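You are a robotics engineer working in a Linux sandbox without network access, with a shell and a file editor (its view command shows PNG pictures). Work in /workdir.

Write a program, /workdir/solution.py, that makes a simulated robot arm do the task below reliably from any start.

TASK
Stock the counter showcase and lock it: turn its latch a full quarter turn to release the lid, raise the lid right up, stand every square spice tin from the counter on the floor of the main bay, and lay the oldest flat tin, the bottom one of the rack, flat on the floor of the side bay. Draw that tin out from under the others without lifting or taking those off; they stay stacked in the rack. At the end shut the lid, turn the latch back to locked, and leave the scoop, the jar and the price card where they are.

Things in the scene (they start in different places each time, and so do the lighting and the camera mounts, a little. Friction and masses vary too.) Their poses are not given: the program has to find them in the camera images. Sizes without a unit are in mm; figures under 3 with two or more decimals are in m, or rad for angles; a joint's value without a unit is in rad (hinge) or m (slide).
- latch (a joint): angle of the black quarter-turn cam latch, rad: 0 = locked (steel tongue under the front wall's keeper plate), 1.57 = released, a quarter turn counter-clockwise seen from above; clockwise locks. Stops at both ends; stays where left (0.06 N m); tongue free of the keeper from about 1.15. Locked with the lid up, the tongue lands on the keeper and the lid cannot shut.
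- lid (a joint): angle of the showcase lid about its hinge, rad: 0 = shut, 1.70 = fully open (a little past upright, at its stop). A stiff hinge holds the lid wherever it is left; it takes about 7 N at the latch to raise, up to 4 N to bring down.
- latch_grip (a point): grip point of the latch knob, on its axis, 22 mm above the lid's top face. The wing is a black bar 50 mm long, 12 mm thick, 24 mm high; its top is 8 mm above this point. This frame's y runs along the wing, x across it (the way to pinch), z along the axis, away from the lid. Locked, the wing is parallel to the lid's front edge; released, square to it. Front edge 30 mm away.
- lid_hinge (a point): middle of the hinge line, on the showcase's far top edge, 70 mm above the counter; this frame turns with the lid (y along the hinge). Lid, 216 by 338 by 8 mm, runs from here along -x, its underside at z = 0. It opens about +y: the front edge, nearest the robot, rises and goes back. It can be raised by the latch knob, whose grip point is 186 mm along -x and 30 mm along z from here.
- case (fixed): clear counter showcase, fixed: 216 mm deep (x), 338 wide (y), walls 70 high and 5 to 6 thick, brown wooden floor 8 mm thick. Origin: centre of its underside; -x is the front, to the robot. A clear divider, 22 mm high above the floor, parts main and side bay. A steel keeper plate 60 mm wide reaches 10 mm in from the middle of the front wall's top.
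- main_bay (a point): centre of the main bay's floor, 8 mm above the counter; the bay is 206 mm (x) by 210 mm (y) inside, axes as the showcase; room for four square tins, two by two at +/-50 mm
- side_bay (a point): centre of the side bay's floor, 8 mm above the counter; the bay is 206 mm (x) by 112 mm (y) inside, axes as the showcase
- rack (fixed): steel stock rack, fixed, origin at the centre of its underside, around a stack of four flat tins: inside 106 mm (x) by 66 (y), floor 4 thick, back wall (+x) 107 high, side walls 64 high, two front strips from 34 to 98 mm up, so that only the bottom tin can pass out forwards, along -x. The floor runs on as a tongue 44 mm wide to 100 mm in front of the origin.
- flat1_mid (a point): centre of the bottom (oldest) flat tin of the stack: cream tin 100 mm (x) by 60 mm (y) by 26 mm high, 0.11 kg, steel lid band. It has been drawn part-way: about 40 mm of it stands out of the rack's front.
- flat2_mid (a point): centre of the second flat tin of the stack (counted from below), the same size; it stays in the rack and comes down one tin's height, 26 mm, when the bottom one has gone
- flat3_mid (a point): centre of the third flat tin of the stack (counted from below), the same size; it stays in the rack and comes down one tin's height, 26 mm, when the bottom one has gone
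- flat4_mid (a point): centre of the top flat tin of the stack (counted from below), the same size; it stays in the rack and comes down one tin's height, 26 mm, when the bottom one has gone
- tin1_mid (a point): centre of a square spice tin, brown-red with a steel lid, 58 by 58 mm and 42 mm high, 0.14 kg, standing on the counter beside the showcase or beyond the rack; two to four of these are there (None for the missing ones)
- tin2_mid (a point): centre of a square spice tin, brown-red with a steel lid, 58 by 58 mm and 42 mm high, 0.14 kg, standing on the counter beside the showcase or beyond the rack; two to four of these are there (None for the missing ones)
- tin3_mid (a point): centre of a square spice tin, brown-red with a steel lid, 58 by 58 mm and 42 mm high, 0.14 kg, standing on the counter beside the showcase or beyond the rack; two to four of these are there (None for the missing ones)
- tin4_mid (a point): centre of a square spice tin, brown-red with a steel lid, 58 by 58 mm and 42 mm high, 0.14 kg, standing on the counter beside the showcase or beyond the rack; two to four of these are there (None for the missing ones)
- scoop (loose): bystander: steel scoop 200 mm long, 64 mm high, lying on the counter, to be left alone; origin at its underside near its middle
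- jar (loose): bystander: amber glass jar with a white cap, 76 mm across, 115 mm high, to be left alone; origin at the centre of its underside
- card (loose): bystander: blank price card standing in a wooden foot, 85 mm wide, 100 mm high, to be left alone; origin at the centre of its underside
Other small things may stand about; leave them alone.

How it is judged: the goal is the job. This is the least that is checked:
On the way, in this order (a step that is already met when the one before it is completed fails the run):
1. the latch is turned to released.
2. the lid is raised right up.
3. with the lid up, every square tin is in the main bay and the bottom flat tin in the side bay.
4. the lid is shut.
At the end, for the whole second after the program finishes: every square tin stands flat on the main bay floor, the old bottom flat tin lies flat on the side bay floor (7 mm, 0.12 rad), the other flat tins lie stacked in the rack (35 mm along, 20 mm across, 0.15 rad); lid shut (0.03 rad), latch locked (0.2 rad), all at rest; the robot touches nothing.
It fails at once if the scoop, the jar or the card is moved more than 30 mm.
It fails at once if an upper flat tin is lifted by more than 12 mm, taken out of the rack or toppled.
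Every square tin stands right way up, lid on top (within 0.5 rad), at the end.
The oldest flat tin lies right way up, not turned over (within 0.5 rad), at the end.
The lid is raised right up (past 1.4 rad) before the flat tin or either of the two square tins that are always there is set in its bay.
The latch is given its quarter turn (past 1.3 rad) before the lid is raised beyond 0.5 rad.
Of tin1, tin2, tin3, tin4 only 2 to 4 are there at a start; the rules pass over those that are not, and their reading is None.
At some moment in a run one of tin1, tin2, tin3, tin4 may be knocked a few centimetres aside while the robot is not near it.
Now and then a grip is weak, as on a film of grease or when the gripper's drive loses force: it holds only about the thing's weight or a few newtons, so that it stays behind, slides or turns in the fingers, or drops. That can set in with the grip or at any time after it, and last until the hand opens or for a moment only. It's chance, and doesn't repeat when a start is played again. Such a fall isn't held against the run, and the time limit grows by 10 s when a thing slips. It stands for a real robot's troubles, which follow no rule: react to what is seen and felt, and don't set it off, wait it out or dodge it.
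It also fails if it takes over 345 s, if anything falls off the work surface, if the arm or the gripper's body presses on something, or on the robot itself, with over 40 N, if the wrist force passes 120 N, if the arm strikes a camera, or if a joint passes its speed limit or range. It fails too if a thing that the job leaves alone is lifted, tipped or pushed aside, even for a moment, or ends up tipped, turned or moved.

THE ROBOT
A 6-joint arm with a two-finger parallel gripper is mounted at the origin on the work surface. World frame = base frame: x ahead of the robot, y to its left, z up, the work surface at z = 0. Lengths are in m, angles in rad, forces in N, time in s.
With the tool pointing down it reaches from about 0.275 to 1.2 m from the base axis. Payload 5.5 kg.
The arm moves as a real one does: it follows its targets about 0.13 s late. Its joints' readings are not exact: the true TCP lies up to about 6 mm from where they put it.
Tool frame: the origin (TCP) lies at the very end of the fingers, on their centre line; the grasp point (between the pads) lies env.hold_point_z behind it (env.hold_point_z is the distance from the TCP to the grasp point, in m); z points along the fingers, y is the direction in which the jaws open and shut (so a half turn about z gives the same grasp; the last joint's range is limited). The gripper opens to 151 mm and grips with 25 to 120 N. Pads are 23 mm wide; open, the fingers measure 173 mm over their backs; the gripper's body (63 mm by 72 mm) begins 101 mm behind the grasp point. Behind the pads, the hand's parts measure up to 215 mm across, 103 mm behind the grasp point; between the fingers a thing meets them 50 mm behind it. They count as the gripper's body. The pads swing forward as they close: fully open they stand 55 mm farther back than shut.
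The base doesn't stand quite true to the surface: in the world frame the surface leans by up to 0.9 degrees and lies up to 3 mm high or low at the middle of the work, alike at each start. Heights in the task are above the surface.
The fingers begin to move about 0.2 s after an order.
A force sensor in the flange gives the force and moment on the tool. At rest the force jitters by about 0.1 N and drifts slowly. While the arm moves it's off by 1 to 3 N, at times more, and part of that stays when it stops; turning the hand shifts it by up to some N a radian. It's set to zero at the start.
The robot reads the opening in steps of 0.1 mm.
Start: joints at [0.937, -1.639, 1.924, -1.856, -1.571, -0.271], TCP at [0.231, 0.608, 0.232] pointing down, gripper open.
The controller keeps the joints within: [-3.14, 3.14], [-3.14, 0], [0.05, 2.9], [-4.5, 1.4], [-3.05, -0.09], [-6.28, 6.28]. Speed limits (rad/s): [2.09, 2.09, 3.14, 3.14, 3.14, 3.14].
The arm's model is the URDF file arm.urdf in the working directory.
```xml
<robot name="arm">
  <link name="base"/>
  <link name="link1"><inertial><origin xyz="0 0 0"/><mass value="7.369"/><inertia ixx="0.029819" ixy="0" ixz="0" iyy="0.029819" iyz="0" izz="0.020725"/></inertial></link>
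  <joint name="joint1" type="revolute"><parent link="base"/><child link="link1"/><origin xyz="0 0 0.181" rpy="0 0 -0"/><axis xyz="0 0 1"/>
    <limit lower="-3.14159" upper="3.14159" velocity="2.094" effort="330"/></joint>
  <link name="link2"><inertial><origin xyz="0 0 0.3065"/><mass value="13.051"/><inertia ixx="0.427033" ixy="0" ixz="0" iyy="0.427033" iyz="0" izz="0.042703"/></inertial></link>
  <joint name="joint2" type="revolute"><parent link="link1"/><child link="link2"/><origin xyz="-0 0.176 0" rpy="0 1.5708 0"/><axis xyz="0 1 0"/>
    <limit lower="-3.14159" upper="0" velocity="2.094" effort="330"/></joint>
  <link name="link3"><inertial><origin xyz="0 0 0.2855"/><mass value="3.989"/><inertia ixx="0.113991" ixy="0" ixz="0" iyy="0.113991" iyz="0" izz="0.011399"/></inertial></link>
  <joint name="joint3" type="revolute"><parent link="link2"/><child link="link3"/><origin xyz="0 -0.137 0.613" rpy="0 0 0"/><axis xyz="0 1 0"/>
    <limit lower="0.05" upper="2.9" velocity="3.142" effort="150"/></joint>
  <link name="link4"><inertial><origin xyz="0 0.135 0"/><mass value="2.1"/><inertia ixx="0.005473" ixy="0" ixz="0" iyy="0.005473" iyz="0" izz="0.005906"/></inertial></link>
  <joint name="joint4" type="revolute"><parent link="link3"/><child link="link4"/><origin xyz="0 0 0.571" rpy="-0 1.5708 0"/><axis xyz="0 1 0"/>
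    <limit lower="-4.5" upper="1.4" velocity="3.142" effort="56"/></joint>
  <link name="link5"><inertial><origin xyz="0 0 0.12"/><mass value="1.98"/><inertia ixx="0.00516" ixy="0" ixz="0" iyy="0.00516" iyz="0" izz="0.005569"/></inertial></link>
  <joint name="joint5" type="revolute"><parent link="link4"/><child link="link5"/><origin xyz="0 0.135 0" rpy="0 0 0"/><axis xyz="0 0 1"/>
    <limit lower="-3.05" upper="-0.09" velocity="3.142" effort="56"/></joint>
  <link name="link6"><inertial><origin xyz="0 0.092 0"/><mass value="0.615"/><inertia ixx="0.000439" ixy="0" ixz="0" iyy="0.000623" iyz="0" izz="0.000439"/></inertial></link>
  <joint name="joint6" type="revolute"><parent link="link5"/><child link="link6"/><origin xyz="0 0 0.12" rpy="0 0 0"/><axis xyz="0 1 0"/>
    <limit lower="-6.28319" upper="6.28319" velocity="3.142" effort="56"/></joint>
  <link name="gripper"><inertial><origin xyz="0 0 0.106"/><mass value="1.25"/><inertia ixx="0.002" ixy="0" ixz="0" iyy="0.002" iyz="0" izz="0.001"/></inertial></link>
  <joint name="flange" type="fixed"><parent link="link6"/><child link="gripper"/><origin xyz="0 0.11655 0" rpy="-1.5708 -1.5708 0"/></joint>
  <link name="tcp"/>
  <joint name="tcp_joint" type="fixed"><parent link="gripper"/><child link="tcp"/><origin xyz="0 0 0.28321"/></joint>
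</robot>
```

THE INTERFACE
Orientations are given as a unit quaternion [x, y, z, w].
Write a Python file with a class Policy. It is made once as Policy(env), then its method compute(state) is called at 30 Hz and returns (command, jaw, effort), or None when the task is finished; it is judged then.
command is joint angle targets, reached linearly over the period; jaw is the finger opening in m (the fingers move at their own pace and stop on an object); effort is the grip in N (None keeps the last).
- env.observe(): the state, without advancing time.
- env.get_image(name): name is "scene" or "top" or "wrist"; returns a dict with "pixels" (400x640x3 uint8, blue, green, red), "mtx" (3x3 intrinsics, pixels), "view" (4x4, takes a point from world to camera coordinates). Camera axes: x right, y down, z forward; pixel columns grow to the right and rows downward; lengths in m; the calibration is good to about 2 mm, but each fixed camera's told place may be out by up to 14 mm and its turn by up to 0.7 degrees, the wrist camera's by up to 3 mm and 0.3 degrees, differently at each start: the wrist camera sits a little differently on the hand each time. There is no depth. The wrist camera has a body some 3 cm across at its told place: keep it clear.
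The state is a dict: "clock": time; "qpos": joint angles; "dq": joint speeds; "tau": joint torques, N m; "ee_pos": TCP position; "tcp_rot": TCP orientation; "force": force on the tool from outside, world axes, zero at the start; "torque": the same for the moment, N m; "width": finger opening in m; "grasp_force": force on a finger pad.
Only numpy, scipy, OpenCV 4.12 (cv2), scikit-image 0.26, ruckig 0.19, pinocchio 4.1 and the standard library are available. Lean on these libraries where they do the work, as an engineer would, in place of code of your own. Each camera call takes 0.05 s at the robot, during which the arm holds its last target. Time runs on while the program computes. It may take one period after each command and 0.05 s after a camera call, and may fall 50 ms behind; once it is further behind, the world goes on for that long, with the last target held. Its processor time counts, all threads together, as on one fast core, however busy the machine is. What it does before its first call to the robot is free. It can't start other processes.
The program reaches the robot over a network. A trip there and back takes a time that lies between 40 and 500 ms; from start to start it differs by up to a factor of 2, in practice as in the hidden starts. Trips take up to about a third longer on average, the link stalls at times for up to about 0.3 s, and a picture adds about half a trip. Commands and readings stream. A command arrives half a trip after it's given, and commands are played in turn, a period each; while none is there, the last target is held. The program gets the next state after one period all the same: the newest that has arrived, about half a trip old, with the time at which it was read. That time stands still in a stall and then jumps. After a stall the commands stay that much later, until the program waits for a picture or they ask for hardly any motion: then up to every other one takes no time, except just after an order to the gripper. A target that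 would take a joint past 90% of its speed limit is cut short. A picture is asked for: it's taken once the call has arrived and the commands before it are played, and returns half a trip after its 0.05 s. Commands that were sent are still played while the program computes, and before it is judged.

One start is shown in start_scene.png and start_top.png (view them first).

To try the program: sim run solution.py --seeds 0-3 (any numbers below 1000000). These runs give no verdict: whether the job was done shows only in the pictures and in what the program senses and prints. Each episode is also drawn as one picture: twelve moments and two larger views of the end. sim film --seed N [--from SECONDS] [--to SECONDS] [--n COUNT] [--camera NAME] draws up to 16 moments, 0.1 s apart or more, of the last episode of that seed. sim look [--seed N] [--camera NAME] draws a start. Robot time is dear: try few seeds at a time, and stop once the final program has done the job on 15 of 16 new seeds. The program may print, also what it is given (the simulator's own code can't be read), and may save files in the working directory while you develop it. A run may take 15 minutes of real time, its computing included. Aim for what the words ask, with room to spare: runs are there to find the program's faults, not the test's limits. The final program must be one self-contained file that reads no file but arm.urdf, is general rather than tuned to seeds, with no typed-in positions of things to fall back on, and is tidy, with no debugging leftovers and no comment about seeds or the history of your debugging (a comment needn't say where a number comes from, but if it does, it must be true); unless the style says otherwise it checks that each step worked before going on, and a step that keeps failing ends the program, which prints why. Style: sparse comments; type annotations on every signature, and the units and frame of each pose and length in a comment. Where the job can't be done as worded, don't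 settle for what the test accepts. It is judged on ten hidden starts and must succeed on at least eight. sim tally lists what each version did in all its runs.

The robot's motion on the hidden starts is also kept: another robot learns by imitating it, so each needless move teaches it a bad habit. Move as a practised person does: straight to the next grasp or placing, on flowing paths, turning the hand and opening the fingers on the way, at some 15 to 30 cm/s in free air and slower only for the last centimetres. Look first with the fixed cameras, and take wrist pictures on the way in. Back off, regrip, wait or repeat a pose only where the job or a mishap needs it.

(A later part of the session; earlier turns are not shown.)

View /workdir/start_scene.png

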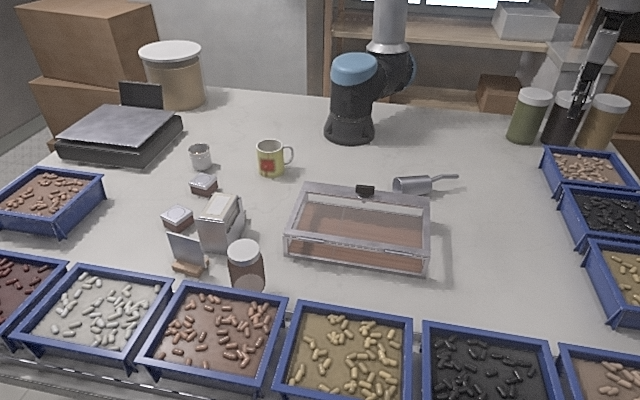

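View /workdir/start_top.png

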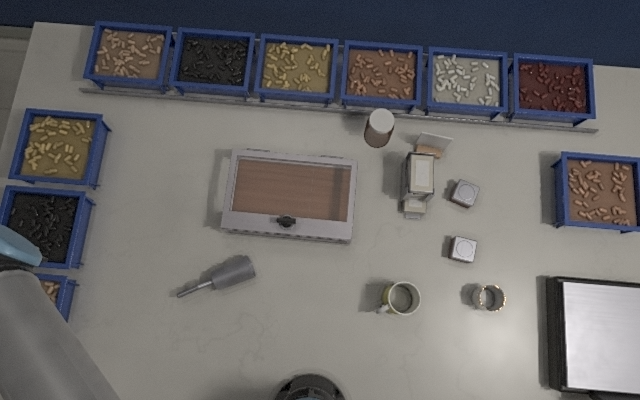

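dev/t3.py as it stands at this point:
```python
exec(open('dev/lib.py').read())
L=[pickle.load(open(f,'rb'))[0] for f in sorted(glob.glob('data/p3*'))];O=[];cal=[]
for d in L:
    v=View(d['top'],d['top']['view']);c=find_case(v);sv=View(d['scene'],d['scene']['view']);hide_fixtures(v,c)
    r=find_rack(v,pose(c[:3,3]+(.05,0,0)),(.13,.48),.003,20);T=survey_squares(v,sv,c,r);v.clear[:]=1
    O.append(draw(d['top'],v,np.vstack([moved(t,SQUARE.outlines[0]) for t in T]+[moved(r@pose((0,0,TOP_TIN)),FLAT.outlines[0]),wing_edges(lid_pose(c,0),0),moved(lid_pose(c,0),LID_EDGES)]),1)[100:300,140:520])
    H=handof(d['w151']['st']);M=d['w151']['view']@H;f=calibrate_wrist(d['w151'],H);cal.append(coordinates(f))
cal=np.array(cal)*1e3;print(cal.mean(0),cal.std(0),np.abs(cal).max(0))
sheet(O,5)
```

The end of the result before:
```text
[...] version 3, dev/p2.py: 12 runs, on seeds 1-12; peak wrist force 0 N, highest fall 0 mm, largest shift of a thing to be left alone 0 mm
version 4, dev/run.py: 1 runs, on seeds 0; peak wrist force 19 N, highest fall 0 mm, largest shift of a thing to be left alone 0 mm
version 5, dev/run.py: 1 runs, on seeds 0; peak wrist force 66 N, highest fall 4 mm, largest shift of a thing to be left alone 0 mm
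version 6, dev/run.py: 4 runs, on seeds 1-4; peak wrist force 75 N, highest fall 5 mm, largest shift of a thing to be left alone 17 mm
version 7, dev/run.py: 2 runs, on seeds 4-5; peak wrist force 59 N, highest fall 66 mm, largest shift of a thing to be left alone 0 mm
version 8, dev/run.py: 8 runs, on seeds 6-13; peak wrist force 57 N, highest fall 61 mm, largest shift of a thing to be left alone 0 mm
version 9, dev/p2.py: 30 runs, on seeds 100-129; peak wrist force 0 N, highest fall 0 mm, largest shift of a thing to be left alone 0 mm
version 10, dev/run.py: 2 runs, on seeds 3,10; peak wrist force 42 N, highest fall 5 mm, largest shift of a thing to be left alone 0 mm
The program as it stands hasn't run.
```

```bash
cd /workdir; sed -n 520,720p solution.py
```

```bash
cd /workdir; sed -n 720,1000p solution.py
```

```bash
cd /workdir; sed -n 1000,1260p solution.py
```

```text
        if (x > .05 and abs(y) < .14) or abs(apply(np.linalg.inv(case), tin[:3, 3])[1]) < .195:
            continue
        above = side_redness(top, tin, [0])
        if above > .012 and (np.abs(top.tint(apply(tin, SQUARE.patches[0]))[1:]) < (.08, .16)).all():
            aside = side_redness(scene, tin, drift + patch(.015, .015))
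            found.append((top.support(moved(tin, SQUARE.edges(top, tin))) + 2 * min(above, .1) + 1.5 * min(aside, .2), tin))
    return [tin for score, tin in apart(top, found, .06)[:4] if score > .76]


def find_bottom_flat(view: View, rack: Array) -> tuple[float, Array]:
    """Score and pose of the flat tin on the rack's floor, however far it has been drawn."""
    def bare(tin: Array) -> Array:
        along = moved(np.linalg.inv(rack) @ tin, FLAT.outlines[0])[:, [0, 3]].max(1)
        return FLAT.outlines[0][along < RACK_FRONT - .004]

    def score(tin: Array) -> float:
        return view.support(moved(tin, bare(tin)))

    level = RACK_FLOOR + FLAT.size[2] / 2
    tin = max((rack @ pose((x, y, level)) for x in np.arange(-.13, -.028, .002) for y in (-.003, 0, .003)), key=score)
    edges = bare(tin)
    p = fit(view, lambda p: moved(tin @ pose(p[:3], p[3]), edges), (.003, .003, .001, .01), (3, 2))
    return score(tin @ pose(p[:3], p[3])), tin @ pose(p[:3], p[3])


def find_held_flat(view: View, pads: Array, tin: Array) -> Array:
    """Pose of a flat tin that was gripped at pose tin, and may have drooped about the y axis of pads or slid."""
    def slipped(droop: float, slide: float) -> Array:
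        return pads @ pose(pitch=droop) @ pose((slide, 0, 0)) @ np.linalg.inv(pads) @ tin

    best = max((slipped(*p) for p in product(np.arange(0, 1.6, .1), np.arange(-.002, .021, .002))),
               key=lambda held: FLAT.score(view, held))
    unmoved = max(FLAT.score(view, slipped(0, slide)) for slide in (-.003, -.0015, 0, .0015, .003))
    return best if FLAT.score(view, best) > unmoved + .08 else tin


# ---------------------------------------------------------------- moving the arm

Steps = Generator[None, None, Any]  # yields once a period
FAST, NEAR, SLOW = .28, .12, .04  # m/s
ACCELERATION = .9  # m/s^2
GRIP = 25.  # N, light, so that a thing slides in the pads before the wrist is overloaded
LEVER = np.array([1, 1, 1, .17, .3, .3])  # m of path per m or rad of [x, y, z, yaw, pitch, roll]


@dataclass
class Via:
    """A point of the hand's path."""
    hand: Array  # pose of the hand frame
    speed: float = FAST  # m/s, on the way to it
    round: float = .05  # m, how early the corner here is cut
    jaw: float | None = None  # m, opening ordered on passing it


def coordinates(frame: Array) -> Array:
    """[x, y, z (m), yaw, pitch, roll (rad)] of a pose, in the world frame."""
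    return np.r_[frame[:3, 3], pin.rpy.matrixToRpy(frame[:3, :3])[::-1]]


def timed_path(start: Array, vias: Sequence[Via]) -> tuple[Array, Array]:
    """Hand coordinates for each period along the vias with corners rounded, and how many vias lie behind."""
    knots = np.array([coordinates(h) for h in (start, *(v.hand for v in vias))])
    knots[:, 3] = np.unwrap(knots[:, 3], discont=1.6 * np.pi)
    knots *= LEVER
    legs = np.linalg.norm(np.diff(knots, axis=0), axis=1) + 1e-9
    cut = np.array([0, *(v.round for v in vias[:-1]), 0], float)
    share = np.minimum(1, legs / (cut[:-1] + cut[1:] + 1e-9))
    cut[1:-1] *= np.minimum(share[:-1], share[1:])
    points, limit, passed = [knots[0]], [0.], [0]
    for k, via in enumerate(vias):
        corner, back = knots[k + 1], (knots[k] - knots[k + 1]) / legs[k]
        enter, straight = corner + back * cut[k + 1], legs[k] - cut[k] - cut[k + 1]
        run = np.linspace(points[-1], enter, int(straight / .001) + 3)[1:] if straight > 1e-5 else []
        points += list(run)
        limit += [via.speed] * len(run)
        passed += [k] * len(run)
        if cut[k + 1] > 0:
            leave = corner + (knots[k + 2] - corner) / legs[k + 1] * cut[k + 1]
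            for u in np.linspace(0, 1, int(cut[k + 1] / .001) + 5)[1:]:
                points.append((1 - u) ** 2 * enter + 2 * u * (1 - u) * corner + u ** 2 * leave)
                limit.append((1 - u) * via.speed + u * vias[k + 1].speed)
                passed.append(k + (u > .5))
    if len(points) < 3:
        return knots[-1:] / LEVER, np.array([len(vias)])
    step = np.diff(points, axis=0)
    length = np.linalg.norm(step, axis=1) + 1e-9
    bend = np.linalg.norm(np.diff(step / length[:, None], axis=0), axis=1) / length[1:]
    squared = np.r_[0, np.minimum(np.square(limit[1:-1]), ACCELERATION / (bend + 1e-6)), 0]
    gain = 2 * ACCELERATION * np.r_[0, np.cumsum(length)]
    speed = np.sqrt(np.maximum(0, np.minimum(gain + np.minimum.accumulate(squared - gain),
                                             np.minimum.accumulate((squared + gain)[::-1])[::-1] - gain)))
    clock = np.r_[0, np.cumsum(2 * length / (speed[:-1] + speed[1:] + 1e-6))]
    ticks = np.arange(-DT, clock[-1] + 3 * DT, DT)
    path = np.stack([np.interp(ticks, clock, column) for column in np.transpose(points)], 1)
    return uniform_filter1d(path, 5, axis=0, mode="nearest") / LEVER, np.interp(ticks, clock, passed).astype(int)


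class Arm:
    """Joint targets, gripper orders and pictures."""

    def __init__(self, env: Any) -> None:
        self.env = env
        self.model = pin.buildModelFromUrdf("arm.urdf")
        self.data, self.tcp = self.model.createData(), self.model.getFrameId("tcp")
        self.state = env.observe()
        self.joints, self.jaw = np.array(self.state["qpos"]), self.state["width"]
        self.hand = self.halted = self.measured()  # pose last ordered; pose at the last halt's cause
        self.free_force = np.zeros(3)  # N, world: the reading at the last look, when nothing touched the hand
        image = env.get_image("wrist")
        self.mount = image["view"] @ self.hand  # hand frame to told camera frame
        self.correction = calibrate_wrist(image, self.hand)

    def measured(self) -> Array:
        """Pose of the hand in the newest reading."""
        tool = pose(self.state["ee_pos"])
        tool[:3, :3] = Rotation.from_quat(self.state["tcp_rot"]).as_matrix()
        return tool @ HAND_TO_TOOL

    def fixed_view(self, name: str) -> View:
        image = self.env.get_image(name)
        return View(image, image["view"])

    def look(self) -> tuple[View, Array]:
        """A wrist picture with the fingers left out, and the hand's pose when it was taken."""
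        image = self.env.get_image("wrist")
        self.state = self.env.observe()
        self.free_force = np.array(self.state["force"])
        view, hand = View(image, self.correction @ image["view"]), np.linalg.inv(image["view"]) @ self.mount
        for part in hand_parts(self.state["width"]):
            view.hide(apply(hand, part.reshape(-1, 3)))
        return view, hand

    def aim(self, hand: Array) -> None:
        """Set the joint targets for a hand pose."""
        goal, q = pin.SE3(hand @ HAND_TO_TOOL), self.joints.copy()
        for _ in range(12):
            pin.framesForwardKinematics(self.model, self.data, q)
            error = pin.log(self.data.oMf[self.tcp].actInv(goal)).vector
            if np.abs(error).max() < 1e-6:
                break
            q += np.linalg.solve(pin.computeFrameJacobian(self.model, self.data, q, self.tcp), error)
        if (np.abs(q - self.joints).max() > .15 or (q < self.model.lowerPositionLimit).any()
                or (q > self.model.upperPositionLimit).any()):
            raise Failure("a pose is out of the arm's reach")
        self.joints, self.hand = q, hand

    def move(self, *vias: Via, halt: Callable[[], bool] = lambda: False,
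             touch: Callable[[], bool] = lambda: False) -> Steps:
        """Follow the vias; False if it braked on halt, or went back to where touch was felt."""
        path, passed = timed_path(self.hand, vias)
        for k, point in enumerate(path):
            if touch():
                for back in np.linspace(coordinates(self.hand), coordinates(self.measured()), 4)[1:]:
                    self.aim(nudge(back))
                    yield
                return False
            if halt():
                self.halted = self.measured()
                for place in k - 1 + np.cumsum(np.linspace(.85, .1, 7)):
                    self.aim(nudge(np.array([np.interp(place, np.arange(len(path)), c) for c in path.T])))
                    yield
                return False
            self.jaw = next((v.jaw for v in reversed(vias[:passed[k]]) if v.jaw is not None), self.jaw)
            self.aim(nudge(point))
            yield
        return True

    def wait(self, seconds: float, until: Callable[[], bool] = lambda: False) -> Steps:
        for _ in range(round(seconds / DT)):
            if until():
                return True
            yield
        return False

    def push(self) -> Array:
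        """Force (N, world) of a contact on the hand."""
        return self.state["force"] - self.free_force

    def holds(self, width: float, slack: float = .003) -> bool:
        """Whether a thing of a width (m) is between the pads; a firm grip may stand wider by slack (m)."""
        firm = self.state["grasp_force"] > GRIP / 2
        return self.state["grasp_force"] > 0 and -.004 < self.state["width"] - width < (slack if firm else .002)

    def grip(self, width: float, slack: float = .003) -> Steps:
        """Close on a thing of a width (m); whether it is held."""
        self.jaw = max(width - .012, 0)
        yield from self.wait(1, lambda: (self.holds(width, slack) and self.state["grasp_force"] > GRIP / 2)
                             or self.state["width"] < width - .007)
        return self.holds(width, slack)

    def release(self, opening: float) -> Steps:
        """Open to a width (m)."""
        self.jaw, start = opening, self.state["width"]
        yield from self.wait(1.5, lambda: self.state["width"] > min(start + .002, opening - .001))


# ---------------------------------------------------------------- room for the hand

# Centres and sizes (m, case frame) of the counter, floor, walls, keeper, divider and raised lid.
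CASE_BOXES = [((0, 0, -.05), (3, 3, .1)), ((0, 0, 0), (.216, .338, 2 * FLOOR)),
              ((-.1055, 0, 0), (.005, .338, 2 * WALL)), ((.1055, 0, 0), (.005, .338, 2 * WALL)),
```

```text
              ((-.1055, 0, 0), (.005, .338, 2 * WALL)), ((.1055, 0, 0), (.005, .338, 2 * WALL)),
              ((0, -.166, 0), (.216, .006, 2 * WALL)), ((0, .166, 0), (.216, .006, 2 * WALL)),
              ((-.098, 0, 0), (.01, .06, 2 * WALL)), ((0, -.049, 0), (.206, .004, .06)),
              ((.14, 0, .18), (.064, .338, .22))]

RACK_BOX = (.112, .072, .216)  # m, about the rack's origin


def hand_points(width: float) -> Array:
    """Points (m, hand frame) on the hand at an opening (m), with its wrist and camera."""
    outlines = np.array(hand_parts(width))
    along = np.linspace(outlines[:, :, :-1], outlines[:, :, 1:], 7, endpoint=False)
    upper = [corners((.07, .08, .1)) + (0, 0, .23), corners((.04, .04, .04)) + (-.097, -.021, .223)]
    return np.vstack([np.linspace(along[:, :, 0], along[:, :, 1], 3).reshape(-1, 3), *upper])


@dataclass(eq=False)
class Tin:
    kind: Kind
    pose: Array
    seen: bool = False  # by the wrist camera, at some time
    astray: bool = False  # it has fallen, so its pose is only a guess
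    tries: int = 0


@dataclass
class Grasp:
    hand: Array  # pose of the hand frame
    width: float  # m, of the tin between the pads
    opening: float  # m, on the way in
    room: float  # m, clearance


def plan_grasp(tin: Tin, boxes: Sequence[Box]) -> Grasp | None:
    """The grasp from above that has room and needs the least turn of the hand."""
    options = []
    height = 2 * tin.kind.underside(tin.pose)
    for axis, sign in product(range(3), (1, -1)):
        across, width = sign * tin.pose[:3, axis], float(tin.kind.size[axis])
        yaw = float(np.arctan2(-across[0], across[1]))
        if abs(across[2]) > .72 or abs(yaw) > 1.75:
            continue
        frame = pose(tin.pose[:3, 3], yaw, 0, np.arcsin(across[2]))
        for depth, margin, shift in product((.12, -.12), (.026, .012), (0, -.012, .012)):
            cost = (.002 * abs(yaw) + .01 * abs(across[2]) + .003 * (depth < 0) + .003 * (margin < .02)
                    + .2 * abs(shift) + .1 * abs(width - .059))
            hand = frame @ pose((shift, 0, -depth * min(height, .05) - pad_setback(width)))
            options.append((cost, Grasp(hand, width, width + margin, 0)))
    best, merit = None, -1.
    for cost, grasp in sorted(options, key=lambda option: option[0]):
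        if ENOUGH_ROOM - cost < merit:
            break
        points = np.vstack([hand_points(grasp.opening), hand_points(grasp.width)])
        grasp.room = clearance(apply(grasp.hand, points), boxes)
        if grasp.room > -.001 and min(2 * grasp.room, ENOUGH_ROOM) - cost > merit:
            best, merit = grasp, min(2 * grasp.room, ENOUGH_ROOM) - cost
    return best


def plan_placing(kind: Kind, held: Array, width: float, spots: Sequence[Array],
                 boxes: Sequence[Box]) -> tuple[Array, Array] | None:
    """Hand pose, and pose of the tin at rest, for the first spot (a pose on a floor) that has room.

    Held is the tin's pose in the hand frame. What tilt the hand cannot take out, the tin loses on being let go.
    """
    tilt = float(np.arctan2(held[0, 2], held[2, 2]))
    hand_shape = hand_points(width + RELEASE_GAP)
    rim = np.linspace(corners(kind.size)[[1, 3, 7, 5]], corners(kind.size)[[3, 7, 5, 1]], 16).reshape(-1, 3) * (1, 1, 0)
    lengthwise = abs(held[1, 0]) < .7
    yaws = (0, np.pi / 2, -np.pi / 2) if kind is SQUARE else (0,) if lengthwise else (np.pi / 2, -np.pi / 2)
    half_length, half_height = kind.size[0 if lengthwise else 1] / 2, kind.size[2] / 2
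    for yaw, limit, spot in product(yaws, (.45, .15) if abs(tilt) > .15 else (.15,), spots):
        pitch = float(np.clip(-tilt, -limit, limit))
        left = tilt + pitch
        ahead = np.sign(left) * half_length * (1 - np.cos(left)) + half_height * np.sin(left)
        turned = pose(pitch=pitch) @ pose(-held[:3, 3])
        hand = spot @ pose(yaw=yaw) @ pose((ahead, 0, kind.underside(turned @ held) + DROP)) @ turned
        rest = spot @ pose((0, 0, half_height))
        if clearance(np.vstack([apply(hand, hand_shape), apply(rest, rim)]), boxes) > .002:
            return hand, rest
    return None


# ---------------------------------------------------------------- the job

TRIES, TIN_TRIES = 5, 9
WING, KNOB_SLACK, KNOB_OPENING = .011, .007, .036  # m
ENOUGH_ROOM, RELEASE_GAP, DROP = .016, .007, .002  # m
LOOK_HEIGHT, CARRY_HEIGHT = .135, .092  # m above the counter: of the TCP, of a carried tin's underside
RACK_LEAN = -.14  # rad, keeps the finger links off the stack
CREDIBLE = .52  # score
# Places (m, case frame), set towards the low divider so that the knuckles clear the side walls.
SLOTS = [MAIN_BAY + (x, y) for x in (-.043, .043) for y in (.029, -.054)]
FLAT_SLOT = SIDE_BAY + (0, .007)


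class Policy:
    def __init__(self, env: Any) -> None:
        self.arm = Arm(env)
        self.case = self.rack = np.eye(4)
        self.lid, self.latch = 0., 0.  # rad
        self.tins: list[Tin] = []
        self.steps = self.job()

    def compute(self, state: dict[str, Any]) -> tuple[Array, float, float] | None:
        self.arm.state = state
        try:
            next(self.steps)
        except StopIteration:
            return None
        except Failure as reason:
            print(f"Stopped: {reason}.")
            return None
        return self.arm.joints, self.arm.jaw, GRIP

    def job(self) -> Steps:
        top, scene = self.arm.fixed_view("top"), self.arm.fixed_view("scene")
        self.case = find_case(top)
        hide_fixtures(top, self.case)
        self.rack = find_rack(top, pose(self.case[:3, 3] + (.05, 0, 0)), (.13, .48), .003, 20)
        self.tins = [Tin(SQUARE, tin) for tin in survey_squares(top, scene, self.case, self.rack)]
        if not self.tins:
            raise Failure("no square tin is to be seen")
        self.tins.append(Tin(FLAT, self.rack @ pose((-.043, 0, RACK_FLOOR + FLAT.size[2] / 2))))
        yield from self.open_case()
        yield from self.stock()
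        yield from self.shut_case()
        print("Done: the showcase is stocked and locked.")

    # -- places and ways

    def local(self, frame: Array) -> Array:
        """Position (m, case frame) of a pose."""
        return apply(np.linalg.inv(self.case), frame[:3, 3])

    def at_height(self, frame: Array, height: float) -> Array:
        """A pose moved to a height (m) above the counter."""
        return lifted(frame, height - self.local(frame)[2])

    def fixtures(self) -> list[Box]:
        return [(self.case @ pose(centre), size) for centre, size in CASE_BOXES] + [(self.rack, RACK_BOX)]

    def obstacles(self, but: Tin | None) -> list[Box]:
        return self.fixtures() + [(tin.pose, tin.kind.size) for tin in self.tins if tin is not but and not tin.astray]

    def route(self, start: Array, goal: Array, load: float | None = None) -> list[Via]:
        """Vias between two raised hand poses that lead round the open lid.

        With a load that reaches so far (m) ahead of the hand, they also lead round the front of the rack.
        """
        a, b = self.local(start), self.local(goal)
        gates = [(y, .05) for y in (-.235, .235) if (y - a[1]) * (b[1] - y) > 0]  # m, case frame: at y, keep below x
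        front, middle, _ = self.local(self.rack @ pose((RACK_FRONT, 0, 0)))
        if load is not None and min(a[1], b[1]) - .05 < middle < max(a[1], b[1]) + .05:
            gates += [(np.clip(middle + side, *sorted((a[1], b[1]))), front - load - .02) for side in (-.085, .085)]

        def taut(p: Array, q: Array, left: list[tuple[float, float]]) -> list[Array]:
            excess = [np.interp(abs(y - p[1]), (0, abs(q[1] - p[1]) + 1e-9), (p[0], q[0])) - x for y, x in left]
            if not left or max(excess) < .004:
                return []
            y, x = left[int(np.argmax(excess))]
            bend = np.array([x, y])
            return [*taut(p, bend, [g for g in left if (g[0] - y) * (p[1] - y) > 0]), bend,
                    *taut(bend, q, [g for g in left if (g[0] - y) * (q[1] - y) > 0])]

        vias = []
        for x, y in taut(a[:2], b[:2], gates):
            share = abs(y - a[1]) / (abs(b[1] - a[1]) + 1e-9)
            between = coordinates(start) + share * (coordinates(goal) - coordinates(start))
            between[:3] = apply(self.case, (x, y, a[2] + share * (b[2] - a[2])))
            vias.append(Via(nudge(between), round=.055))
        return vias

    def travel(self, goal: Array, opening: float) -> Steps:
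        """Take the empty hand clear of where it is and to a pose, opening it to a width (m) on the way."""
        hand, vias = self.arm.hand, []
        x, y, z = self.local(hand)
        if x > HINGE[0] and abs(y) < .17 and z > .2:
            hand = self.case @ pose((.135, .15 * self.local(goal)[1], .32), 0, .55)
            vias = [Via(hand, round=.04, jaw=opening)]
        elif z < LOOK_HEIGHT - .02:
            hand = self.at_height(hand, LOOK_HEIGHT)
            vias = [Via(hand, jaw=opening), *self.route(hand, goal)]
        else:
            self.arm.jaw = opening
            vias = self.route(hand, goal)
        yield from self.arm.move(*vias, Via(goal))

    # -- lid and latch

    def on_knob(self, lid: float, latch: float) -> Array:
        """Hand pose that pinches the wing. The hand leans less than the lid does: the wing swivels in the pads."""
        swivel = pose((0, 0, .0015), latch - RELEASED, -.58 * lid)
        return lid_pose(self.case, lid) @ pose(KNOB) @ swivel @ pose((0, 0, -.0105))

    def work_knob(self, raising: bool, way: Sequence[Via]) -> Steps:
        """By the knob, release and raise the lid, or shut and lock it; then let go and read both angles.

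        Returns whether the knob stayed in the fingers, and a lid that was to be shut was felt to seat.
        """
        def lost() -> bool:
            return not self.arm.holds(WING, KNOB_SLACK)

        self.arm.jaw = KNOB_OPENING
        grip, end = self.on_knob(self.lid, self.latch), LID_UP if raising else .004
        yield from self.arm.move(*way, Via(grip @ pose((0, 0, .04)), round=.02), Via(grip, NEAR))
        sound = yield from self.arm.grip(WING, KNOB_SLACK)
        if sound and self.latch < RELEASED - .1:
            sound = yield from self.arm.move(Via(self.on_knob(self.lid, RELEASED)), halt=lost)
        if sound:
            angles = np.linspace(self.lid, end, int(abs(end - self.lid) / .1) + 2)[1:]
            arc = [Via(self.on_knob(a, RELEASED), .22 if abs(a - end) > .05 else .09) for a in angles]
            sound = yield from self.arm.move(*arc, halt=lost)
        if sound and not raising:
            yield from self.arm.move(Via(lifted(self.arm.hand, -.014), .007), touch=lambda: self.arm.push()[2] > 9 or lost())
            sound = not lost() and self.arm.hand[2, 3] > self.on_knob(end, RELEASED)[2, 3] - .0135
            if sound:
                locked = self.on_knob(0, 0)
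                locked[2, 3] = self.arm.hand[2, 3]
                sound = yield from self.arm.move(Via(locked), halt=lost)
        yield from self.arm.release(KNOB_OPENING)
        yield from self.arm.move(Via(self.arm.hand @ pose((0, 0, .07))))
        view, _ = self.arm.look()
        self.lid = read_lid(view, self.case)
        self.latch = read_latch(view, lid_pose(self.case, self.lid))
        return sound

    def open_case(self) -> Steps:
        self.arm.jaw = .06
        yield from self.arm.move(Via(self.on_knob(0, 0) @ pose((-.022, 0, .115))))
        view, _ = self.arm.look()
        rough = self.case
        self.case, score = fit_shut_case(view, rough)
        if score < .4:
            raise Failure("the wrist camera cannot make out the showcase")
        error = pose((*(self.case - rough)[:2, 3], 0))  # the top camera's, so the same for all it has seen
        self.rack = error @ self.rack
        for tin in self.tins:
            tin.pose = error @ tin.pose
        self.latch = read_latch(view, lid_pose(self.case, 0))
        for _ in range(TRIES):
            yield from self.work_knob(True, [])
            if self.lid > LID_UP - .12:
                return
        raise Failure("the lid cannot be raised")

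    def shut_case(self) -> Steps:
        way = [Via(self.case @ pose((.07, 0, .34), 0, .45), round=.07)]
        self.latch = RELEASED
        for _ in range(TRIES):
            sound = yield from self.work_knob(False, way)
            if self.lid < (.1 if sound else .015) and self.latch < .12:
                return
            way = []
        raise Failure("the lid cannot be shut and locked")

    # -- keeping track of the tins

    def in_place(self, tin: Tin) -> bool:
        centre, half = (MAIN_BAY, MAIN_HALF) if tin.kind is SQUARE else (SIDE_BAY, SIDE_HALF)
        here = np.linalg.inv(self.case) @ tin.pose
        return bool(not tin.astray and here[2, 2] > np.cos(.12) and (np.abs(here[:2, 3] - centre) < half - .02).all()
                    and abs(here[2, 3] - FLOOR - tin.kind.size[2] / 2) < .01)

    def spot(self, view: View, kind: Kind, centre: Array, half: Sequence[float], wanted: Tin | None = None,
             fallen: bool = False, but: Tin | None = None) -> list[Tin]:
        """Update the tins of a kind that are seen within +/-half (m) of a pose, and list them."""
        known, seen = [tin for tin in self.tins if tin.kind is kind], []
        others = [tin for tin in known if tin not in (wanted, but) and not tin.astray]
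        nearby = [tin.pose for tin in others if tin.seen and distance(tin.pose, centre) < .16]
        for middle, size in CASE_BOXES[2:7]:
            view.hide(apply(self.case, corners((*size[:2], .007)) + (*middle[:2], WALL - .003)))
        ground = self.case @ pose((*self.local(centre)[:2], FLOOR / 2))
        found = (find_fallen(view, kind, self.case, ground, half, self.obstacles(wanted)[2:]) if fallen else
                 find_upright(view, kind, self.case, ground, half, 6 if kind is SQUARE else 3, nearby))
        solid = self.fixtures()[2:] + [(t.pose, t.kind.size) for t in self.tins if t.kind is not kind and not t.astray]
        found = [(score, tin) for score, tin in found if clearance(apply(tin, kind.skin * .7), solid) > 0]
        claims = ([(tin, .015, CREDIBLE - .12) for tin in others] + [(wanted, .5, CREDIBLE)] * bool(wanted)
                  + [(tin, .11, CREDIBLE) for tin in others])
        for tin, reach, least in claims:
            near = [k for k, (score, sight) in enumerate(found) if score > least and distance(sight, tin.pose) < reach]
```

```text
            near = [k for k, (score, sight) in enumerate(found) if score > least and distance(sight, tin.pose) < reach]
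            if near and tin not in seen:
                best = max(near, key=lambda k: found[k][0] - (.3 if tin.astray else 4) * distance(found[k][1], tin.pose))
                tin.pose, tin.seen, tin.astray = found.pop(best)[1], True, False
                seen.append(tin)
        if kind is SQUARE and not fallen and not any(tin.astray for tin in known):
            extra = [Tin(SQUARE, t, True) for score, t in found if score > .6 and not in_case(self.case, t)]
            self.tins += extra[:4 - len(known)]
        return seen

    def viewpoint(self, thing: Array, high: bool) -> Array:
        """Hand pose from which the wrist camera sees a place."""
        x, y, _ = self.local(thing) + ((-.01, 0, 0) if high else (-.028, 0, 0))
        beside_lid = abs(y) < .26
        yaw = 0 if high or beside_lid else wrap(heading(thing), np.pi / 2) - heading(self.case)
        return self.case @ pose((min(x, .05) if beside_lid else x, y, LOOK_HEIGHT + .035 * high), yaw)

    def locate(self, tin: Tin) -> Steps:
        """Go above a tin and find it; if it is not where it was, look around there."""
        if not tin.astray:
            yield from self.travel(self.viewpoint(tin.pose, False), .084)
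            if tin in self.spot(self.arm.look()[0], tin.kind, tin.pose, (.1, .1), tin):
                return True
        guess = tin.pose[:3, 3].copy()
        for x, y in ((0, 0), (-.1, 0), (0, .14), (0, -.14), (.09, 0), (-.1, .14), (-.1, -.14), (0, .3), (0, -.3))[:9 if tin.seen else 2]:
            place = pose(guess + (x, y, 0))
            yield from self.travel(self.viewpoint(place, True), .1)
            if tin in self.spot(self.arm.look()[0], tin.kind, place, (.12, .19), tin, fallen=True):
                return True
        if tin.seen or sum(t.kind is SQUARE for t in self.tins) <= 2:
            raise Failure(f"a {tin.kind.name} is not to be found")
        self.tins.remove(tin)
        return False

    def check_bays(self) -> Steps:
        """On the way up to the lid, see whether every tin is in its place."""
        yield from self.travel(self.case @ pose((.04, 0, .21)), .05)
        view, _ = self.arm.look()
        seen = (self.spot(view, SQUARE, self.case @ pose((*MAIN_BAY, 0)), MAIN_HALF - .015)
                + self.spot(view, FLAT, self.case @ pose((*SIDE_BAY, 0)), (.065, .035)))
        for tin in self.tins:
            tin.astray = tin not in seen
        return all(map(self.in_place, self.tins))

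    def next_tin(self) -> Tin | None:
        """A tin gone astray, else one that crowds the bay, else the square ones by nearness, then the flat one."""
        waiting = [tin for tin in self.tins if not self.in_place(tin)]
        stocked = [tin for tin in self.tins if tin.kind is SQUARE and tin not in waiting]
        gaps = np.array([[np.abs(self.local(t.pose)[:2] - s).max() for s in SLOTS] for t in stocked]).reshape(-1, 4)
        if not any(t.astray for t in waiting) and (gaps > .074).all(0).sum() < sum(t.kind is SQUARE for t in waiting):
            for tin, gap in zip(stocked, gaps.min(1)):
                if gap > .008 and tin.tries < 4 and plan_grasp(tin, self.obstacles(tin)):
                    return tin
        return min(waiting, default=None, key=lambda t: (
            not t.astray, t.kind is FLAT, abs(self.local(t.pose)[1]) > .22, self.local(t.pose)[1] < 0, self.local(t.pose)[0]))

    # -- moving the tins

    def stock(self) -> Steps:
        while True:
            tin = self.next_tin()
            if tin is None:
                if (yield from self.check_bays()):
                    return
                continue
            tin.tries += 1
            if tin.tries > TIN_TRIES:
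                raise Failure(f"a {tin.kind.name} cannot be got into its bay")
            crowding = self.in_place(tin)
            if tin.kind is FLAT and (yield from self.draw(tin)):
                continue
            if not (yield from self.locate(tin)) or (self.in_place(tin) and not crowding):
                continue
            if tin.pose[2, 2] < np.cos(.9):
                yield from self.set_right(tin)
                continue
            grasp = self.grasp_for(tin)
            if (yield from self.pick(tin, grasp)):
                yield from self.shelve(tin, grasp)

    def grasp_for(self, tin: Tin) -> Grasp:
        grasp = plan_grasp(tin, self.obstacles(tin))
        if grasp is None:
            raise Failure(f"the fingers have no room to take a {tin.kind.name}")
        return grasp

    def bumped(self) -> bool:
        return bool(np.linalg.norm(self.arm.push() * (.5, .5, 1)) > 15)

    def pick(self, tin: Tin, grasp: Grasp) -> Steps:
        """Come down on a tin and close; whether it is held."""
        self.arm.jaw = grasp.opening
        tight = grasp.room < .007
        rise = min(.035 + distance(self.arm.hand, grasp.hand) + .06 * (abs(self.local(tin.pose)[1]) < .27), .11)
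        vias = [Via(grasp.hand @ pose((0, 0, rise)), round=.03), Via(grasp.hand, SLOW if tight else NEAR)]
        if (yield from self.arm.move(*vias, touch=self.bumped)) and (yield from self.arm.grip(grasp.width)):
            return True
        yield from self.arm.release(grasp.opening)
        tin.astray = True
        return False

    def haul(self, tin: Tin, grasp: Grasp, *vias: Via) -> Steps:
        """Follow vias with a tin in the hand; False if it is lost or runs into something."""
        held = np.linalg.inv(self.arm.hand) @ tin.pose
        done = yield from self.arm.move(*vias, halt=lambda: not self.arm.holds(grasp.width),
                                        touch=lambda: np.hypot(*self.arm.push()[:2]) > 45)
        done = done and self.arm.holds(grasp.width)
        tin.pose = (self.arm.hand if done else self.arm.measured()) @ held
        if not done:
            yield from self.let_go(tin, grasp)
        return done

    def let_go(self, tin: Tin, grasp: Grasp) -> Steps:
        tin.astray = True
        if self.arm.state["width"] > grasp.width - .007:
            yield from self.arm.release(grasp.width + RELEASE_GAP)

    def above(self, tin: Tin, hand: Array, held: Array) -> Array:
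        """A hand pose moved to where the tin it holds (held: its pose in the hand frame) clears the walls."""
        return lifted(hand, CARRY_HEIGHT + tin.kind.underside(hand @ held) - self.local(hand @ held)[2])

    def set_down(self, tin: Tin, grasp: Grasp, hand: Array, rest: Array, *vias: Via) -> Steps:
        """Lower a held tin until the hand is at a pose or the tin lands, and let go; it should then lie at rest."""
        if not (yield from self.lower(grasp, hand, *vias)):
            tin.pose = self.arm.measured()
            yield from self.let_go(tin, grasp)
            return
        yield from self.arm.release(grasp.width + RELEASE_GAP)
        tin.pose = rest

    def lower(self, grasp: Grasp, hand: Array, *vias: Via) -> Steps:
        settled = self.arm.state["clock"] + .4  # s; closing the fingers jolts the force reading
        yield from self.arm.move(*vias, Via(lifted(hand, .016), .2, .008), Via(hand, SLOW),
                                 halt=lambda: not self.arm.holds(grasp.width),
                                 touch=lambda: self.arm.state["clock"] > settled and self.bumped())
        return self.arm.holds(grasp.width) and np.linalg.norm(self.arm.hand[:3, 3] - hand[:3, 3]) < .015

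    def placing(self, tin: Tin, grasp: Grasp, held: Array) -> tuple[Array, Array] | None:
        """Hand pose and the tin's pose at rest, for a free place in its bay."""
        if tin.kind is SQUARE:
            spots = SLOTS, [MAIN_BAY + p for p in product(np.linspace(-.068, .068, 9), np.linspace(.068, -.064, 9))]
        else:
            spots = [FLAT_SLOT], [FLAT_SLOT + p for p in product((0, .03, -.03), (0, .003, -.003, -.007))]
        plans = (plan_placing(tin.kind, held, grasp.width, [self.case @ pose((*xy, FLOOR)) for xy in choice],
                              self.obstacles(tin)) for choice in spots)
        return next((plan for plan in plans if plan), None)

    def cross(self, tin: Tin, start: Array, hand: Array, held: Array) -> list[Via]:
        """Vias that take a held tin from a start pose of the hand to above another."""
        top, goal = self.above(tin, start, held), self.above(tin, hand, held)
        if distance(start, goal) < .006 and start[2, 3] > hand[2, 3] + .05:
            return []
        load = max(float((apply(h @ held, corners(tin.kind.size)) - h[:3, 3])[:, 0].max()) for h in (top, goal))
        rise = [Via(top, round=.045)] if top[2, 3] > start[2, 3] + .01 else []
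        return [*rise, *self.route(top, goal, load), Via(goal, round=.02)]

    def see_main_bay(self, tin: Tin, held: Array) -> list[Tin]:
        """With a square tin in the hand, look into the bay; the stocked tins that are not to be seen there."""
        view, hand = self.arm.look()
        view.hide(apply(hand @ held, corners(SQUARE.size + .004)))
        self.case = fit_open_case(view, self.case)
        stocked = [other for other in self.tins if other.kind is SQUARE and self.in_place(other)]
        seen = self.spot(view, SQUARE, self.case @ pose((*MAIN_BAY, 0)), MAIN_HALF - .015, but=tin) if stocked else []
        return [other for other in stocked if other not in seen]

    def shelve(self, tin: Tin, grasp: Grasp, first: Sequence[Via] = ()) -> Steps:
        """Carry a gripped tin, by way of the first vias, to its bay and set it down."""
        held = np.linalg.inv(self.arm.hand) @ tin.pose
        plan = self.placing(tin, grasp, held)
        if tin.kind is SQUARE and plan:
            if not (yield from self.haul(tin, grasp, *self.cross(tin, self.arm.hand, plan[0], held))):
                return
            if self.see_main_bay(tin, held):
                if not (yield from self.haul(tin, grasp, Via(self.case @ pose((.05, -.05, .17))))):
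                    return
                for other in self.see_main_bay(tin, held):
                    other.astray = True
        else:
            top = self.above(tin, first[-1].hand if first else self.arm.hand, held)
            if not (yield from self.haul(tin, grasp, *first, Via(top))):
                return
            if tin.kind is FLAT:
                view, hand = self.arm.look()
                pads = hand @ pose((0, 0, pad_setback(grasp.width) + .008))
                held = np.linalg.inv(hand) @ find_held_flat(view, pads, hand @ held)
        plan = self.placing(tin, grasp, held)
        if plan and not any(other.astray for other in self.tins):
            yield from self.set_down(tin, grasp, *plan, *self.cross(tin, self.arm.hand, plan[0], held))
        else:
            yield from self.put_aside(tin, grasp, held, 0)

    def draw(self, tin: Tin) -> Steps:
        """If the flat tin lies on the rack's floor, draw it out and shelve it; False if it lies elsewhere."""
        x, y, _ = apply(np.linalg.inv(self.rack), tin.pose[:3, 3])
        if tin.seen and not (x > -.2 and abs(y) < .03):
            return False
        opening = FLAT.size[1] + .026
        yield from self.travel(self.rack @ pose((-.075, 0, .145), pitch=RACK_LEAN), opening)
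        view, _ = self.arm.look()
        if not tin.seen:
            self.rack = find_rack(view, self.case @ pose((*self.local(self.rack)[:2], 0)), (.04, .04), .002, 6)
        score, found = find_bottom_flat(view, self.rack)
        if score < CREDIBLE - .1:
            if not tin.seen:
                raise Failure("the bottom flat tin is not to be seen")
            return False
        tin.pose, tin.seen, tin.astray = found, True, False
        along = apply(np.linalg.inv(self.rack), found[:3, 3])[0]
        pads = found @ pose((min(0, RACK_FRONT - .021 - along), 0, -.003), pitch=RACK_LEAN)
        grasp = Grasp(pads @ pose((0, 0, -pad_setback(FLAT.size[1]))), FLAT.size[1], opening, ENOUGH_ROOM)
        if (yield from self.pick(tin, grasp)):
            out = self.rack @ pose((min(0, RACK_FRONT - .072 - along), 0, .001)) @ np.linalg.inv(self.rack)
            yield from self.shelve(tin, grasp, [Via(out @ grasp.hand, .11, .008)])
        return True

    # -- tins that have fallen over

    def spare_spot(self, tin: Tin) -> Array:
        """A pose on the counter left of the showcase, as far from the other tins as may be."""
        spots = [self.case @ pose((x, y, 0)) for x in (-.01, -.06, .04) for y in (.3, .37)]
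        others = [t.pose for t in self.tins if t is not tin and not in_case(self.case, t.pose)]
        return max(spots, key=lambda s: round(min([.16] + [distance(s, other) for other in others]), 2))

    def put_aside(self, tin: Tin, grasp: Grasp, held: Array, turn: float) -> Steps:
        """Put a held tin on the spare spot, turned about the upright by up to turn (rad)."""
        yaw = np.clip(heading(self.arm.hand) + turn, -1.7, 1.7)
        turned = pose(yaw=yaw) @ pose(-held[:3, 3])
        hand = lifted(pose(self.spare_spot(tin)[:3, 3]) @ turned, tin.kind.underside(turned @ held) + DROP)
        yield from self.set_down(tin, grasp, hand, hand @ held, *self.cross(tin, self.arm.hand, hand, held))
        tin.astray = True

    def set_right(self, tin: Tin) -> Steps:
        """Bring a tin to the spare spot with its lid down or towards the robot, then roll it by a quarter turn."""
        lid = tin.pose[:3, 2]
        if lid[2] > -.7:
            yaw = float(np.arctan2(-lid[1], -lid[0]))
        else:
            yaw = wrap(heading(tin.pose) + np.pi / 2, np.pi / 2 if tin.kind is SQUARE else np.pi)
        if abs(yaw) > .4 or distance(tin.pose, self.spare_spot(tin)) > .05:
            grasp = self.grasp_for(tin)
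            if (yield from self.pick(tin, grasp)):
                yield from self.put_aside(tin, grasp, np.linalg.inv(grasp.hand) @ tin.pose, -yaw)
            return
        width = float(tin.kind.size[np.abs(pose(yaw=yaw)[:3, 1] @ tin.pose[:3, :3]).argmax()])
        before, after = (pose(tin.pose[:3, 3], yaw, pitch) @ pose((0, 0, -.004 - pad_setback(width))) for pitch in (-.4, .95))
        grasp = Grasp(before, width, width + .022, ENOUGH_ROOM)
        if (yield from self.pick(tin, grasp)):
            rolled = after @ np.linalg.inv(before) @ tin.pose
            after = lifted(after, rested(tin.kind, self.case, rolled)[2, 3] - rolled[2, 3] + DROP)
            yield from self.set_down(tin, grasp, after, rolled, Via(lifted(before, .035), round=.02),
                                     Via(lifted(after, .03), round=.01))
            yield from self.arm.release(grasp.opening)
            tin.astray = True
```

```bash
cd /workdir; ls data | head -60; cat dev/p2.py | tail -25; cat dev/t7.py; cat dev/u.py; ls pics | tail -20
```

```bash
cd /workdir; python3 -c "
exec(open('dev/lib.py').read()); ends(2)"
```

View /workdir/m.png

```text
p1_1799220227.056.pkl
p2_1799220377.390.pkl
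p2_1799220377.421.pkl
p2_1799220377.448.pkl
p2_1799220377.459.pkl
p2_1799220382.661.pkl
p2_1799220383.252.pkl
p2_1799220383.312.pkl
p2_1799220383.380.pkl
p2_1799220389.107.pkl
p2_1799220389.361.pkl
p2_1799220389.461.pkl
p2_1799220389.480.pkl
p3_1799222526.429.pkl
p3_1799222526.462.pkl
p3_1799222526.475.pkl
p3_1799222526.521.pkl
p3_1799222533.585.pkl
p3_1799222533.609.pkl
p3_1799222533.624.pkl
p3_1799222534.083.pkl
p3_1799222540.319.pkl
p3_1799222540.711.pkl
p3_1799222540.862.pkl
p3_1799222541.664.pkl
p3_1799222547.553.pkl
p3_1799222548.017.pkl
p3_1799222548.020.pkl
p3_1799222549.327.pkl
p3_1799222555.035.pkl
p3_1799222555.187.pkl
p3_1799222555.323.pkl
p3_1799222556.740.pkl
p3_1799222562.617.pkl
p3_1799222562.651.pkl
p3_1799222562.858.pkl
p3_1799222564.136.pkl
p3_1799222569.597.pkl
p3_1799222569.924.pkl
p3_1799222570.520.pkl
p3_1799222571.575.pkl
p3_1799222576.125.pkl
p3_1799222576.328.pkl
r_1799221063.240.pkl
r_1799221150.198.pkl
r_1799221611.037.pkl
r_1799221645.048.pkl
r_1799221647.040.pkl
r_1799221675.879.pkl
r_1799221936.692.pkl
r_1799222001.796.pkl
r_1799222215.509.pkl
r_1799222230.434.pkl
r_1799222269.674.pkl
r_1799222300.312.pkl
r_1799222319.269.pkl
r_1799222329.428.pkl
r_1799222358.659.pkl
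r_1799222394.273.pkl
r_1799222759.539.pkl
            e=pin.log(s.d.oMf[s.f].actInv(T)).vector
            if np.abs(e).max()<1e-6: break
            q+=np.linalg.solve(pin.computeFrameJacobian(s.m,s.d,q,s.f),e)
        return q
    def go(s,x,v=0.25):
        x=np.array(x,float);a=s.x.copy();L=np.linalg.norm((x-a)*[1,1,1,.2,.3]);n=max(int(1.6*L/v/DT),12)
        for i in range(1,n+1):
            u=i/n; s.x=a+(x-a)*(3*u*u-2*u**3); s.q=s.ik(s.x); yield
    def wait(s,t):
        for _ in range(int(t/DT)): yield
    def snap(s,k,n='wrist'):
        im=s.env.get_image(n); im['st']=s.env.observe(); im['x']=s.x.copy(); s.ims[k]=im
    def compute(s,state):
        s.st=state
        try: next(s.g)
        except StopIteration:
            pickle.dump((s.ims,s.log),open(f'data/{TAG}_{time.time():.3f}.pkl','wb')); return None
        s.log.append((state,s.x.copy(),s.jaw))
        return s.q,s.jaw,s.eff
TAG='p3'
class Policy(Base):
    def run(s):
        pi=np.pi
        s.snap('top','top'); s.snap('scene','scene'); s.snap('w151')
        yield
exec(open('dev/lib.py').read());np.set_printoptions(precision=3)
# replay bay looks: every stocked tin should be re-found
for k in range(int(sys.argv[1]),len(glob.glob('data/r_*'))):
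    r=Run(k);out=[]
    v=r.view(1);c=find_case(v);hide_fixtures(v,c);rk=find_rack(v,pose(c[:3,3]+(.05,0,0)),(.13,.48),.003,20);n=len(survey_squares(v,r.view(2),c,rk))
    for i,p in enumerate(r.pics):
        w=p['where'].split('/')[0]
        if 'after' in p and (w=='check_bays' or w in('shelve','see_main_bay') and abs(p['st']['width']-.0575)<.001):
            v=r.view(i);P=Policy.__new__(Policy);P.case=p['case'];P.rack=p['rack']
            P.tins=[Tin(SQUARE,t,True) for kk,t in r.pics[i-1]['after'] if kk=='s' and in_case(P.case,t) and t[2,3]<.05]
            if w!='check_bays': v.hide(apply(v.hand@pose((0,0,.0106)),corners(SQUARE.size+.004)))
            if not P.tins: continue
            t0=time.time();old=[t.pose for t in P.tins];seen=P.spot(v,SQUARE,P.case@pose((*MAIN_BAY,0)),MAIN_HALF-.015)
            out.append(f'{i}:'+','.join(('%.2f/%d'%(SQUARE.score(v,t.pose),1e3*distance(t.pose,o)) if t in seen else 'MISS') for t,o in zip(P.tins,old)))
    print(r.f[-11:-4],n,'  '.join(out))
import numpy as np, cv2, pickle
np.set_printoptions(precision=4,suppress=True,linewidth=160)
def ortho(im,z,x0,x1,y0,y1,res):
    xs=np.arange(x1,x0,-res);ys=np.arange(y1,y0,-res)
    X,Y=np.meshgrid(xs,ys,indexing='ij')
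    P=np.stack([X,Y,np.full_like(X,z),np.ones_like(X)],-1)@im['view'].T
    uv=P[...,:3]@im['mtx'].T;uv=(uv[...,:2]/uv[...,2:]).astype(np.float32)
    o=cv2.remap(im['pixels'],uv[...,0],uv[...,1],cv2.INTER_CUBIC)
    return o
film_60_120.png
film_60_121.png
film_60_122.png
film_60_123.png
film_60_124.png
film_60_125.png
film_60_126.png
film_60_127.png
film_60_128.png
film_60_129.png
film_62_10.png
film_62_3.png
look_1.png
look_2.png
look_3.png
look_4.png
look_5.png
look_6.png
look_7.png
look_8.png
```

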